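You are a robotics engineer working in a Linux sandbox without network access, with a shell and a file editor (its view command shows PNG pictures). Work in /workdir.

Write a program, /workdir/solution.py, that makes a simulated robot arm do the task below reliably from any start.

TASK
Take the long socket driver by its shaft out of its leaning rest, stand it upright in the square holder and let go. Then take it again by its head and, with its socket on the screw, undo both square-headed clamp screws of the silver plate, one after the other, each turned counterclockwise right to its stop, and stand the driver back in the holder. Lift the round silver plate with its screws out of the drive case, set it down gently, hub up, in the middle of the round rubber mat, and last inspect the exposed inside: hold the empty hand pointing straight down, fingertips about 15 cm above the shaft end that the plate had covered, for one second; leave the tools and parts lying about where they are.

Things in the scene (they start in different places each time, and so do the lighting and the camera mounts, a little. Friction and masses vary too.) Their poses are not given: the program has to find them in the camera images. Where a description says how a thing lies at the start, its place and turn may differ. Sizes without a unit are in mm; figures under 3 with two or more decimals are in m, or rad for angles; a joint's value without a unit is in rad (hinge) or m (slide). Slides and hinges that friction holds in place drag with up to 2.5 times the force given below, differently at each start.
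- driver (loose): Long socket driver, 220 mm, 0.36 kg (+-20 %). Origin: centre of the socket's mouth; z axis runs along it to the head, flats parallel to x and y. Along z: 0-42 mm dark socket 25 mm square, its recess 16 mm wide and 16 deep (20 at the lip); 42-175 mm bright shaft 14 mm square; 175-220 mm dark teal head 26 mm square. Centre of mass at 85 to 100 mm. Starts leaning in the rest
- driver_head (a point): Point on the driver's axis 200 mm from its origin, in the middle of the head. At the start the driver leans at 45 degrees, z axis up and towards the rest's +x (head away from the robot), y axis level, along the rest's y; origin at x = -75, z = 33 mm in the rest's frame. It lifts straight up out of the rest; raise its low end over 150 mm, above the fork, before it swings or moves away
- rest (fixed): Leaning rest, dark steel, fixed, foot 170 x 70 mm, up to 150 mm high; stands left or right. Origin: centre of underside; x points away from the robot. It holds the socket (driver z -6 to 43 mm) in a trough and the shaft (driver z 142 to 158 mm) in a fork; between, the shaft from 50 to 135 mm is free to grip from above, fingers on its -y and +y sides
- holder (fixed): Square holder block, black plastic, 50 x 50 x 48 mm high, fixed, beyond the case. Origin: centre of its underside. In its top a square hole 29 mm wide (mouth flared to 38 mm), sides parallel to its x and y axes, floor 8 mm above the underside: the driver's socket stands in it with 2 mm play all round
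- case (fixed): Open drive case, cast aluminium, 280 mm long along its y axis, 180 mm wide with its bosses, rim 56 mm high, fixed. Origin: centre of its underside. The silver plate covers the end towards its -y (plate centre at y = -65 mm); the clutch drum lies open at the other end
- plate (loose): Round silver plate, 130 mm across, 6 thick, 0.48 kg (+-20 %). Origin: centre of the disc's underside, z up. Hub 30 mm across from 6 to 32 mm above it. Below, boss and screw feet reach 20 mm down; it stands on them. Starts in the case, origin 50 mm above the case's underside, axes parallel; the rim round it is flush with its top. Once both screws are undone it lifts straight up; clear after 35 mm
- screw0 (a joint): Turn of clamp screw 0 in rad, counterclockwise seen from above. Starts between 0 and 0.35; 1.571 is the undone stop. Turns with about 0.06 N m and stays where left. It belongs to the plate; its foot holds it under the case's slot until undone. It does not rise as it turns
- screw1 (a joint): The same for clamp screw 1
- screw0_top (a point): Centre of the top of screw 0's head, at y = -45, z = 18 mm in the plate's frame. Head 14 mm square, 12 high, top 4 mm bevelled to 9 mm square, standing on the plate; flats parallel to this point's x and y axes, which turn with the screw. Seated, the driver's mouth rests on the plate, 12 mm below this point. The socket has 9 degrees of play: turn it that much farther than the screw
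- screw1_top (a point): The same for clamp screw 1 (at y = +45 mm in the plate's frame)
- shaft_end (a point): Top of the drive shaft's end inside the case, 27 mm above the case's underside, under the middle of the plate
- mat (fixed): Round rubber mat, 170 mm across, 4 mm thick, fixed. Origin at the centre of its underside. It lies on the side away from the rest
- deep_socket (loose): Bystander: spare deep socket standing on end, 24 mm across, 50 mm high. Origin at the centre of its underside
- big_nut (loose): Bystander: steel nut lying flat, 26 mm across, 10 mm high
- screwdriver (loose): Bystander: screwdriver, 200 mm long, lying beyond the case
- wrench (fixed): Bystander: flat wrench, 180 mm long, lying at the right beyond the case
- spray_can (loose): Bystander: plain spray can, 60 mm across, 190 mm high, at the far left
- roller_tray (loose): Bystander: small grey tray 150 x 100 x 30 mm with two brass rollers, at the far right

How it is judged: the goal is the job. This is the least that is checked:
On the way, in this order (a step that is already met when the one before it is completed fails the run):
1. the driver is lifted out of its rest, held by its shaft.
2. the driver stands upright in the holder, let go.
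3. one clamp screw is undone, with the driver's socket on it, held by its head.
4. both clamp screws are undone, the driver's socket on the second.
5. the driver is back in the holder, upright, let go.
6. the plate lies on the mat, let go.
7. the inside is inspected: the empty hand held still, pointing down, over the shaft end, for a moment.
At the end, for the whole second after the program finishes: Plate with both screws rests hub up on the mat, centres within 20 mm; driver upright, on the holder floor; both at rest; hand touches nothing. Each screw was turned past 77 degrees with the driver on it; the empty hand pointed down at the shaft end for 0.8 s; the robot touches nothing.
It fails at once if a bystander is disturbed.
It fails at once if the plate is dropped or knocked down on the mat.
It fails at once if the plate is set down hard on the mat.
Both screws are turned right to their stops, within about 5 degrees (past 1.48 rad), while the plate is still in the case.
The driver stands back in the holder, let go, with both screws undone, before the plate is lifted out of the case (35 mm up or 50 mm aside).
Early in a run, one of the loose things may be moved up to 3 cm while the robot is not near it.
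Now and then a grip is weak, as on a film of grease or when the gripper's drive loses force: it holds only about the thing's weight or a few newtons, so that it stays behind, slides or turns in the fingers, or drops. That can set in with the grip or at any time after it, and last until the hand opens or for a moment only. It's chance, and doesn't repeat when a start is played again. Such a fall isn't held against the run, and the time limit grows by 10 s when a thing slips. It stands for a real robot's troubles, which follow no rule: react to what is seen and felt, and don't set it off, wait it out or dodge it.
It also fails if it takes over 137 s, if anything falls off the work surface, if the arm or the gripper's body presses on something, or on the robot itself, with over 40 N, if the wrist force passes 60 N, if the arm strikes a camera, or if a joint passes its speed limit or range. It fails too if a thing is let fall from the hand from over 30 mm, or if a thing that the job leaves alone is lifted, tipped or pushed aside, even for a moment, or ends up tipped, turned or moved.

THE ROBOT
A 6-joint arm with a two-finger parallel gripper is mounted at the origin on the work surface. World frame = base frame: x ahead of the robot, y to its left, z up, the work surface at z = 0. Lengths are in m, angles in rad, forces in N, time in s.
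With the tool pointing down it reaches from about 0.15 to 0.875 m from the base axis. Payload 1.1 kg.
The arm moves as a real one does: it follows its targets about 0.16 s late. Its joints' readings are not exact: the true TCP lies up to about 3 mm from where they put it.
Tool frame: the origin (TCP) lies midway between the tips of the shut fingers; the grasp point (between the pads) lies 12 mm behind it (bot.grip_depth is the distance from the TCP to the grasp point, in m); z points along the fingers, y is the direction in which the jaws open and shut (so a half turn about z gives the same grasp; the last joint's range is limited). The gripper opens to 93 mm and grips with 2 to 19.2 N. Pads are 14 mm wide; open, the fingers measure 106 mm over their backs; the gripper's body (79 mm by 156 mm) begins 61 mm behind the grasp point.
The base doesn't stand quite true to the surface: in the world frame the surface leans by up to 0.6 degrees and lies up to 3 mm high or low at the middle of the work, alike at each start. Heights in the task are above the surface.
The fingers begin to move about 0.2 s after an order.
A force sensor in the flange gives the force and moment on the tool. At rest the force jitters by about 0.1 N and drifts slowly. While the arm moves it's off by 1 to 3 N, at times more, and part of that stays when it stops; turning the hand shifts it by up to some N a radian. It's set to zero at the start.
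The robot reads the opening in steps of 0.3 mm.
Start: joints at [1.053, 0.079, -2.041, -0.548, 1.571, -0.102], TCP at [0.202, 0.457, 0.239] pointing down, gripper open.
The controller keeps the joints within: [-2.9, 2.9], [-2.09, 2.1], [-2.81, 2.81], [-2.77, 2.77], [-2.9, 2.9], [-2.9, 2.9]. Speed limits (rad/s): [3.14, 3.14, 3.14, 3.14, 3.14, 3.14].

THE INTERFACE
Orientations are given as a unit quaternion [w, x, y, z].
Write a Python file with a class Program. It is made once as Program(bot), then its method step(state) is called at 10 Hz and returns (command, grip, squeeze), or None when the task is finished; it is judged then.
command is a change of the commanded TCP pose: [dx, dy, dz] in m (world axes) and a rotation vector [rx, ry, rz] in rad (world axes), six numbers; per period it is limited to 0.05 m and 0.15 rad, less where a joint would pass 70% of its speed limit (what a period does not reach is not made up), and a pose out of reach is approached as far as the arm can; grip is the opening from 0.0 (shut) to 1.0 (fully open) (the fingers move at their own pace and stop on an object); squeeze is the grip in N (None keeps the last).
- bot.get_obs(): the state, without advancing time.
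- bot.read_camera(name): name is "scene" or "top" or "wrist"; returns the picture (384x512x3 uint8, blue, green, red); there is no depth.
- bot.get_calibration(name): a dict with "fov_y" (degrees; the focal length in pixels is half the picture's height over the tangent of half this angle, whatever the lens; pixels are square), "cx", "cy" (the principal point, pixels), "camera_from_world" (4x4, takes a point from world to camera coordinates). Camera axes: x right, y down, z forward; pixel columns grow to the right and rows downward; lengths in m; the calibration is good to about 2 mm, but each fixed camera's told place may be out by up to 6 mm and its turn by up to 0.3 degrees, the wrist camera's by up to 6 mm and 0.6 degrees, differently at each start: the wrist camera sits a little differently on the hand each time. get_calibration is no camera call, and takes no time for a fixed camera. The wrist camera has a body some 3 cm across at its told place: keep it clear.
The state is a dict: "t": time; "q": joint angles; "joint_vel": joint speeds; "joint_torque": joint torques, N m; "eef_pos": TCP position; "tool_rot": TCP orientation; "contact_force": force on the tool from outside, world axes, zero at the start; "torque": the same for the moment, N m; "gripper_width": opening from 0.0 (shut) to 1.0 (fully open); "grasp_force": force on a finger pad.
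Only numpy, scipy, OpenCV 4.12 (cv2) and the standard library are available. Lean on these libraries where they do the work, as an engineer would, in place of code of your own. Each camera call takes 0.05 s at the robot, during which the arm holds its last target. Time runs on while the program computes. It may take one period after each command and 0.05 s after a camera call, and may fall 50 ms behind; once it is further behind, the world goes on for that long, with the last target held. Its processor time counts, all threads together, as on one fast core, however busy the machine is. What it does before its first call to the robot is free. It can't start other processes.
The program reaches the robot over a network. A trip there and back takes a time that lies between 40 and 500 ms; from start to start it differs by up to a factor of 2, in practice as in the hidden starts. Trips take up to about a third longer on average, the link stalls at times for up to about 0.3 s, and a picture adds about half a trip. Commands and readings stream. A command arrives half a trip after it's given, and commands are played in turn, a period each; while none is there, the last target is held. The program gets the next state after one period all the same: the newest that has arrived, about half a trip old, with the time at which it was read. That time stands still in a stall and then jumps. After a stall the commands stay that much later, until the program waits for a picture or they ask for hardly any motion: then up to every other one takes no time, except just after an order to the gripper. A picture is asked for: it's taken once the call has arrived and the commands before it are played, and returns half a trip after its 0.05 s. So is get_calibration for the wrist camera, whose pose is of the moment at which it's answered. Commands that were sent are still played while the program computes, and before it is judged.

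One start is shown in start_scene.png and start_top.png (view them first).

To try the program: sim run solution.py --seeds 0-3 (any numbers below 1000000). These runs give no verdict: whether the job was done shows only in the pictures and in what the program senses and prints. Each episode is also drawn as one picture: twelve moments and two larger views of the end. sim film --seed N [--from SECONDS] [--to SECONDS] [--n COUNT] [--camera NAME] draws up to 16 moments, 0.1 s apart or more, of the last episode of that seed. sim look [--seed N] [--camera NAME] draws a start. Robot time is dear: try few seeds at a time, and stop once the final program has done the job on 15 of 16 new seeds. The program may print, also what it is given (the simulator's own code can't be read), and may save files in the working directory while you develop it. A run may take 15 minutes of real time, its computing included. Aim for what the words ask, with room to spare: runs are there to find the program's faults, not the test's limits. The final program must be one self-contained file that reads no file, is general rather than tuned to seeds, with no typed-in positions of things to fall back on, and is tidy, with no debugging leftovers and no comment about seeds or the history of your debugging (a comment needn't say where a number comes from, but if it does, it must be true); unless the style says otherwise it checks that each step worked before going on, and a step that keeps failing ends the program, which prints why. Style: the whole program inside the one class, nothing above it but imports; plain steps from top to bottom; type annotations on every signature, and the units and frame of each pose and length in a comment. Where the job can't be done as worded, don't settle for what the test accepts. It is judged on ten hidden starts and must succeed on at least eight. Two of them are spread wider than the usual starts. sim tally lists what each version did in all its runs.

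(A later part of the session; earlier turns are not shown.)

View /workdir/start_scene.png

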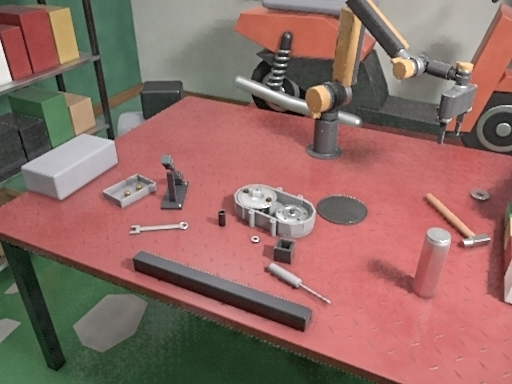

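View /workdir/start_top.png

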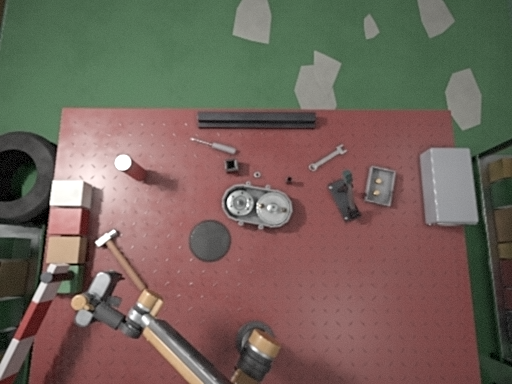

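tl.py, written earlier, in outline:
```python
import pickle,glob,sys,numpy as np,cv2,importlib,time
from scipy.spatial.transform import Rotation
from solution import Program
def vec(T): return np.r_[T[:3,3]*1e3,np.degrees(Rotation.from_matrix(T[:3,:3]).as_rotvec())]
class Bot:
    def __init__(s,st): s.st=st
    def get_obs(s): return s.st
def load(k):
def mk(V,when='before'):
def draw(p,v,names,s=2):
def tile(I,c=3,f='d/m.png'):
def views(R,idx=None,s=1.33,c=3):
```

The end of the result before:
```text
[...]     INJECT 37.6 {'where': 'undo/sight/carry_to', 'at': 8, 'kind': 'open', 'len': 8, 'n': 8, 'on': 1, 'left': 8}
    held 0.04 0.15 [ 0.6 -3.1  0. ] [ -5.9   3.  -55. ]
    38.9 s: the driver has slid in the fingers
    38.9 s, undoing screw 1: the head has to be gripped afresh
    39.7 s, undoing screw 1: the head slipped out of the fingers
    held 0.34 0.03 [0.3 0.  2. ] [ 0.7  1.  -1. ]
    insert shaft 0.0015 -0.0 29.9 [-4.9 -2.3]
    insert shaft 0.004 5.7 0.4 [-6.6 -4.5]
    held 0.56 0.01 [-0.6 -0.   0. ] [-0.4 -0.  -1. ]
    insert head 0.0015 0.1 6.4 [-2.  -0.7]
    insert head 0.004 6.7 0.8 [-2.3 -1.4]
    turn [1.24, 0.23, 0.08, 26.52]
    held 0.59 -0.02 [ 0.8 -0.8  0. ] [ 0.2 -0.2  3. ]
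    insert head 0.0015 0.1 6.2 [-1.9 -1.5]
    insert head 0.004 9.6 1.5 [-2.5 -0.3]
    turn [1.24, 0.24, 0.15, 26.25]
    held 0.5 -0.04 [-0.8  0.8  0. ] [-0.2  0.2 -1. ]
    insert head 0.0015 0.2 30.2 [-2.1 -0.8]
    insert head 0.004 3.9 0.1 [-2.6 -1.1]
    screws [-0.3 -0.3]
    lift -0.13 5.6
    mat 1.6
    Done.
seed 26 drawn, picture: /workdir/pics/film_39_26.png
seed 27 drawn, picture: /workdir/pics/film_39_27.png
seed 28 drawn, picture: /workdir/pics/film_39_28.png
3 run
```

```bash
cd /workdir && python3 tl.py e 169760; python3 tl.py e 209368 | tail -32
```

View /workdir/pics/film_39_28.png

View /workdir/pics/film_39_26.png

```text
1.1 attempt calibrating the wrist camera
1.1   calibrate
1.1     rise 0.26
8.1     fit v3 0.91 case [524.5, 105.0, -3.0, 0.2, 0.2, -13.9]
8.1     fit v3 0.92 holder [690.1, 111.4, -3.8, 0.2, 0.1, 3.0]
8.1 attempt standing the driver in the holder
8.1   stand_driver
8.1     find_driver
8.1       measure_driver
8.1         rise 0.24
11.2         fit v4 0.83 driver [344.7, 346.5, 27.6, -9.4, 44.5, 23.1]
11.2         -> True
11.2     take_shaft
11.2       lift_shaft
13.3         close driver shaft
14.3           release
15.4           !! Setback('poor grip on the shaft: 13.8 mm, 13.1 N')
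15.4   stand_driver
15.4     find_driver
15.4       measure_driver
15.4         rise 0.24
16.9         fit v5 0.86 driver [344.8, 347.3, 26.5, -9.6, 44.4, 23.6]
16.9         -> True
16.9     take_shaft
16.9       lift_shaft
18.9         close driver shaft
21.8     put_in_holder
21.8       sight holder
24.2         fit v6 0.99 holder [690.6, 113.9, -3.8, 0.2, 0.1, 4.2]
24.2         -> namespace(
26.2       insert 0.03
30.4       release
31.3     find_driver
31.3       measure_driver
33.6         fit v7 0.76 driver [689.2, 113.6, 4.2, 0.1, 0.1, -0.5]
33.6         -> True
33.6 undo_screws
33.6   attempt undoing screw 1 1
33.6     undo 1
33.6       find_driver
33.6       take_head
33.6         grip_head
34.6           close driver head
36.9       sight plate
37.6             INJECT
38.9         fit v8 0.97 plate [508.0, 41.6, 46.8, 0.2, 0.2, -13.7]
38.9         -> namespace(
38.9       !! Setback('the head has to be gripped afresh')
38.9     undo 1
38.9       stand_driver
38.9         put_in_holder
38.9           sight holder
39.7                 !! Setback('the head slipped out of the fingers')
39.7     undo 1
39.7       find_driver
39.7         seek_driver
39.7           rise 0.31
41.3           look_twice 0.2533928561102582 -0.0010800430947073975 0.3
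45.6             -> [namespace
45.6           fit v11 0.92 driver [382.4, 130.9, 3.4, 98.2, 41.9, -103.2]
45.6       stand_driver
45.6         find_driver
45.6         take_shaft
45.6           lay_crosswise
45.6             lift_shaft
49.2               close driver shaft
54.7             release
55.2             rise 0.12
55.9           lift_shaft
61.8             close driver shaft
65.8         put_in_holder
65.8           sight holder
68.9             fit v12 0.99 holder [691.7, 114.3, -3.8, 0.2, 0.1, 4.9]
68.9             -> namespace(
70.9           insert 0.03
74.3           release
75.2         find_driver
75.2           measure_driver
77.8             fit v13 0.74 driver [690.5, 113.9, 4.2, -0.1, 0.2, -2.1]
77.8             -> True
77.8       take_head
77.8         grip_head
78.8           close driver head
81.2       sight plate
83.1         fit v14 0.99 plate [508.4, 41.4, 46.7, 0.2, 0.2, -13.7]
83.1         -> namespace(
83.8       insert 0.006
86.4       renew_weak_grip
86.4       turn_to_stop 1.2407963267948965
91.2         -> True
91.2       renew_weak_grip
92.1   attempt undoing screw 0 0
92.1     undo 0
92.1       sight plate
94.9         fit v15 0.97 plate [510.6, 40.9, 46.8, 0.2, 0.2, -9.6]
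94.9         -> namespace(
95.6       insert 0.006
98.2       renew_weak_grip
98.2       turn_to_stop 1.2407963267948965
103.0         -> True
103.0       renew_weak_grip
104.0   attempt putting the driver back
104.0     stand_driver
104.0       put_in_holder
104.0         sight holder
106.8           fit v16 0.95 holder [690.9, 112.3, -3.8, 0.2, 0.1, 2.1]
106.8           -> namespace(
107.7         insert 0.03
111.2         release
112.1       find_driver
112.1         measure_driver
113.2           fit v17 0.76 driver [691.5, 113.2, 4.2, 0.0, 0.2, 0.3]
113.2           -> True
113.2 attempt moving the plate to the mat
113.2   move_plate
113.2     find_plate
113.2       look_at_plate
113.2         rise 0.25
116.7         -> namespace(
116.7       fit v18 0.96 plate [508.0, 40.0, 47.4, 0.2, 0.1, -6.3]
116.7       -> namespace(
116.7     take_plate
117.9       close plate hub
121.8     lay_plate
125.3       fit v19 0.94 plate [579.5, -340.0, 49.9, 0.3, -0.2, -32.1]
125.3       fit v19 0.6 mat [597.4, -325.0, -3.0, 0.0, 0.0, 0.0]
129.2       release
129.7     find_plate
129.7       look_at_plate
131.0         -> namespace(
131.0       fit v20 0.95 plate [580.7, -340.6, 23.8, 0.0, 0.0, -32.1]
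131.0       -> namespace(
131.0 attempt inspecting the inside
131.0   inspect
131.0     rise 0.25
76.6       fit v12 0.1 plate [410.1, -370.0, 45.9, -8.6, 1.5, -18.4]
76.6       fit v12 0.94 mat [419.1, -372.0, -2.2, 0.0, 0.0, 0.0]
76.6           !! Setback('the hub slipped out of the fingers')
76.6   move_plate
76.6     find_plate
76.6       look_at_plate
77.9         -> namespace(
77.9       fit v13 0.27 plate [413.4, -369.5, 45.4, -8.5, 2.1, -11.1]
77.9       seek_plate
77.9         rise 0.25
78.5         look_twice 0.4101402108571281 -0.3700059341417043 0.25
82.2           -> [namespace
82.2         fit v15 0.82 plate [453.8, -292.0, 25.5, 0.1, -0.3, -12.8]
82.2       look_at_plate
82.2         rise 0.25
86.0         -> namespace(
86.0       fit v16 0.91 plate [452.3, -291.0, 23.0, 0.1, -0.3, -13.4]
86.0       -> namespace(
86.0     take_plate
87.4       close plate hub
91.6     lay_plate
93.5       fit v17 0.91 plate [418.5, -372.8, 61.6, -1.4, 0.2, -16.8]
93.5       fit v17 1.0 mat [420.7, -367.8, -2.4, 0.0, 0.0, 0.0]
97.3       release
97.8     find_plate
97.8       look_at_plate
99.1         -> namespace(
99.1       fit v18 0.94 plate [421.2, -367.9, 24.8, 0.0, -0.0, -16.8]
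99.1       -> namespace(
99.1 attempt inspecting the inside
99.1   inspect
99.1     rise 0.25
```

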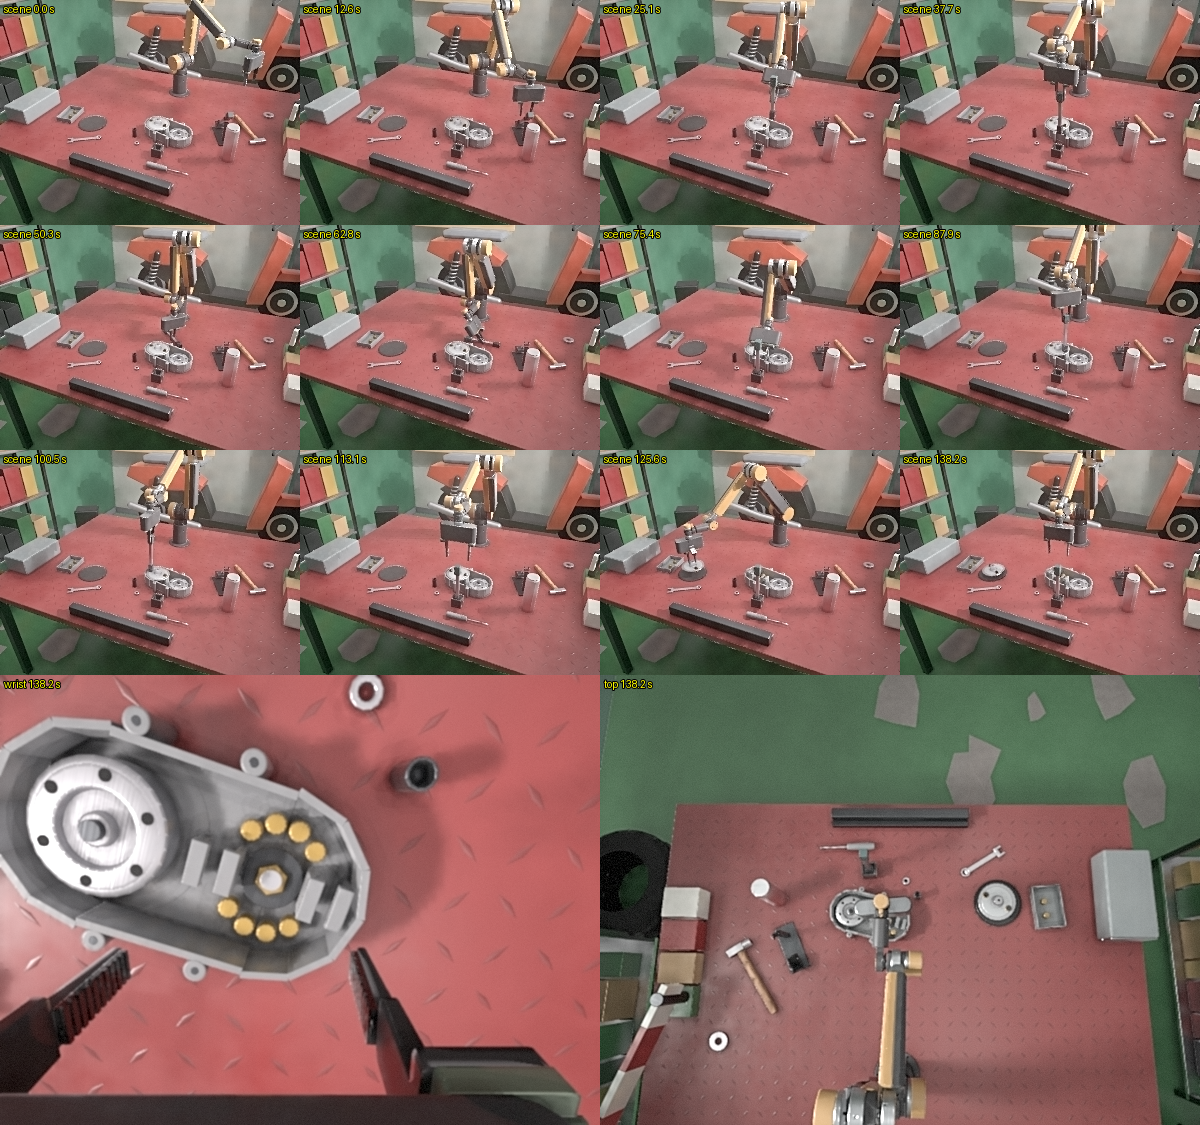

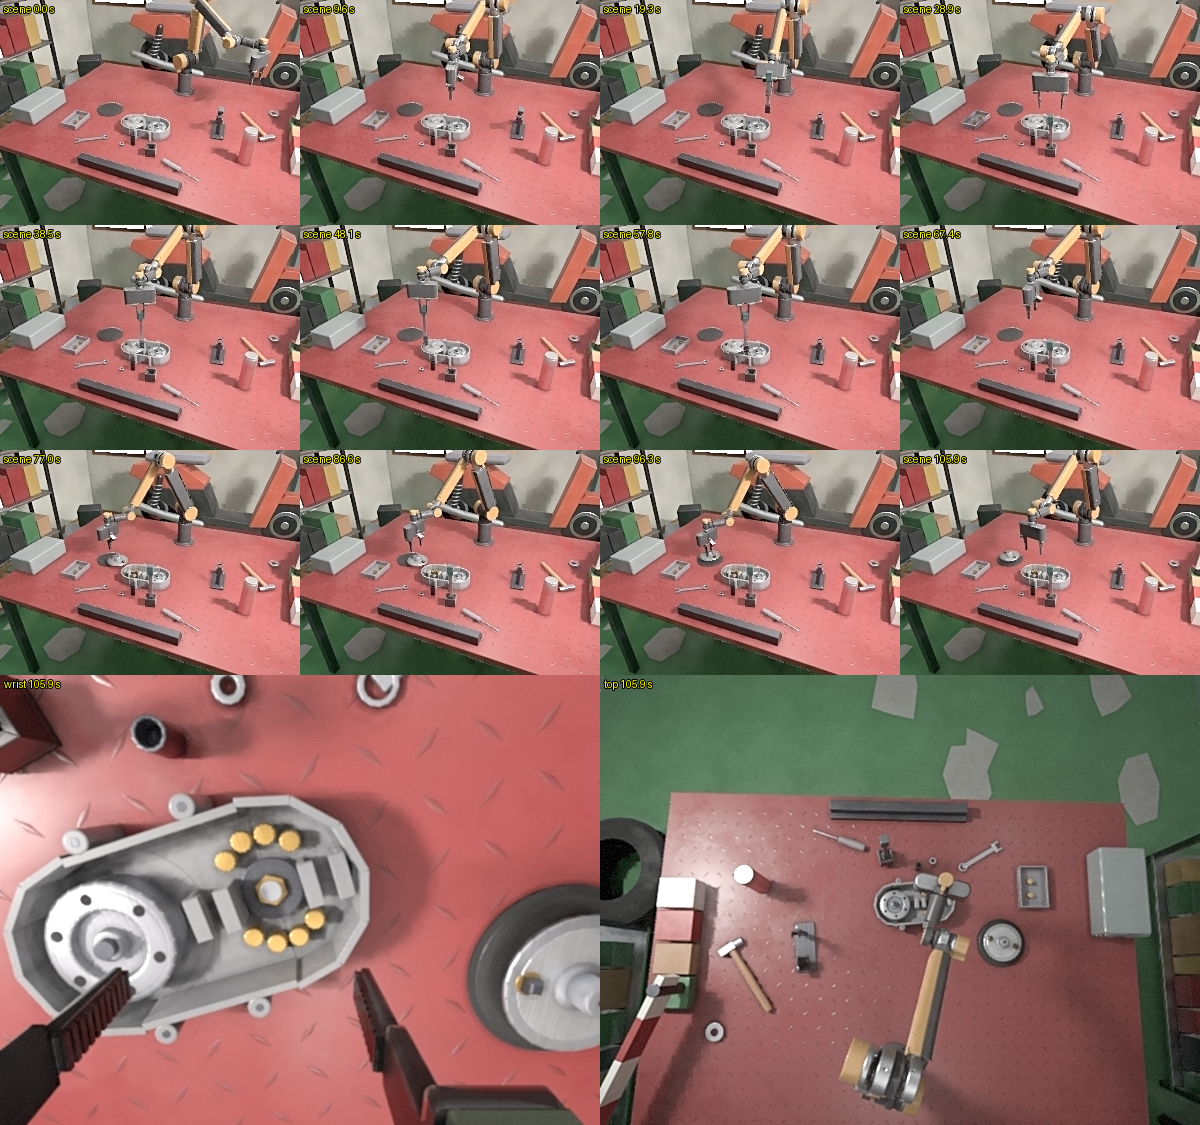

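```bash
cd /workdir && cat > t15.py <<'E'
from tl import *
I=[]
for f in sorted(glob.glob('d/r_*'))[8:]:
    R=pickle.load(open(f,'rb'))
    for i,V in enumerate(R['V']):
        if 'lay_plate' in V['where'] and 'mat' in V.get('names',()) and i+1<len(R['V']):
            p,v=mk(V,'after');q,w=mk(R['V'][i+1],'after');s0=V['before']['mat']
            q.search([w],'mat',q.grid((.025,.025,0,0,0,0),.001));sup=q.refine([w],'mat',(.005,.005,.0005,0,0,0))
            print(f[-10:-4],i,'survey',vec(s0)[:2],'held',vec(p.pose['mat'])[:2],len(p.visible(v,'mat')),'after',vec(q.pose['mat'])[:2],round(sup,2),len(q.visible(w,'mat')),'plate',vec(q.pose['plate'])[:2])
            if f[-10:-4] in('169760','667478','799158','292651'): I+=[draw(p,v,['mat'],1),draw(q,w,['mat'],1)]
tile(I,4)
E
python3 t15.py
```

View /workdir/d/m.png

```text
904535 13 survey [ 484. -376.] held [ 481.51 -381.63] 33 after [ 481.96 -381.52] 0.95 64 plate [ 482.51 -381.53]
950497 13 survey [ 358. -358.] held [ 365.71 -352.06] 25 after [ 366.06 -352.56] 0.94 62 plate [ 366.57 -352.92]
954968 12 survey [580. 404.] held [569.98 403.13] 37 after [567.58 401.03] 0.72 64 plate [570.94 404.36]
965882 12 survey [538. 356.] held [534.76 357.16] 35 after [534.3  354.25] 0.84 67 plate [534.71 358.17]
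814958 22 survey [ 400. -220.] held [ 402.85 -211.8 ] 25 after [ 403.59 -211.71] 0.97 64 plate [ 403.51 -211.46]
667478 12 survey [376. 278.] held [372.21 282.17] 31 after [372.4  280.14] 1.0 66 plate [372.01 283.04]
674082 12 survey [ 412. -370.] held [ 416.26 -369.34] 27 after [ 416.86 -369.85] 0.95 64 plate [ 417.02 -370.29]
758726 12 survey [460. 224.] held [462.19 223.55] 33 after [462.35 221.43] 0.94 65 plate [462.87 225.04]
799158 13 survey [370. 308.] held [369.26 312.01] 30 after [369.09 311.67] 0.97 65 plate [369.2  312.39]
169760 19 survey [ 580. -340.] held [ 597.4  -324.95] 15 after [ 581.5  -348.58] 1.0 58 plate [ 580.71 -340.63]
209368 12 survey [ 412. -364.] held [ 419.07 -371.99] 32 after [ 420.37 -372.29] 0.85 47 plate [ 413.39 -369.51]
209368 17 survey [ 419.07 -371.99] held [ 420.69 -367.8 ] 29 after [ 421.3  -367.89] 1.0 64 plate [ 421.24 -367.92]
292651 13 survey [ 502. -322.] held [ 503.2  -321.04] 31 after [ 503.25 -321.28] 0.95 62 plate [ 503.11 -321.21]
```

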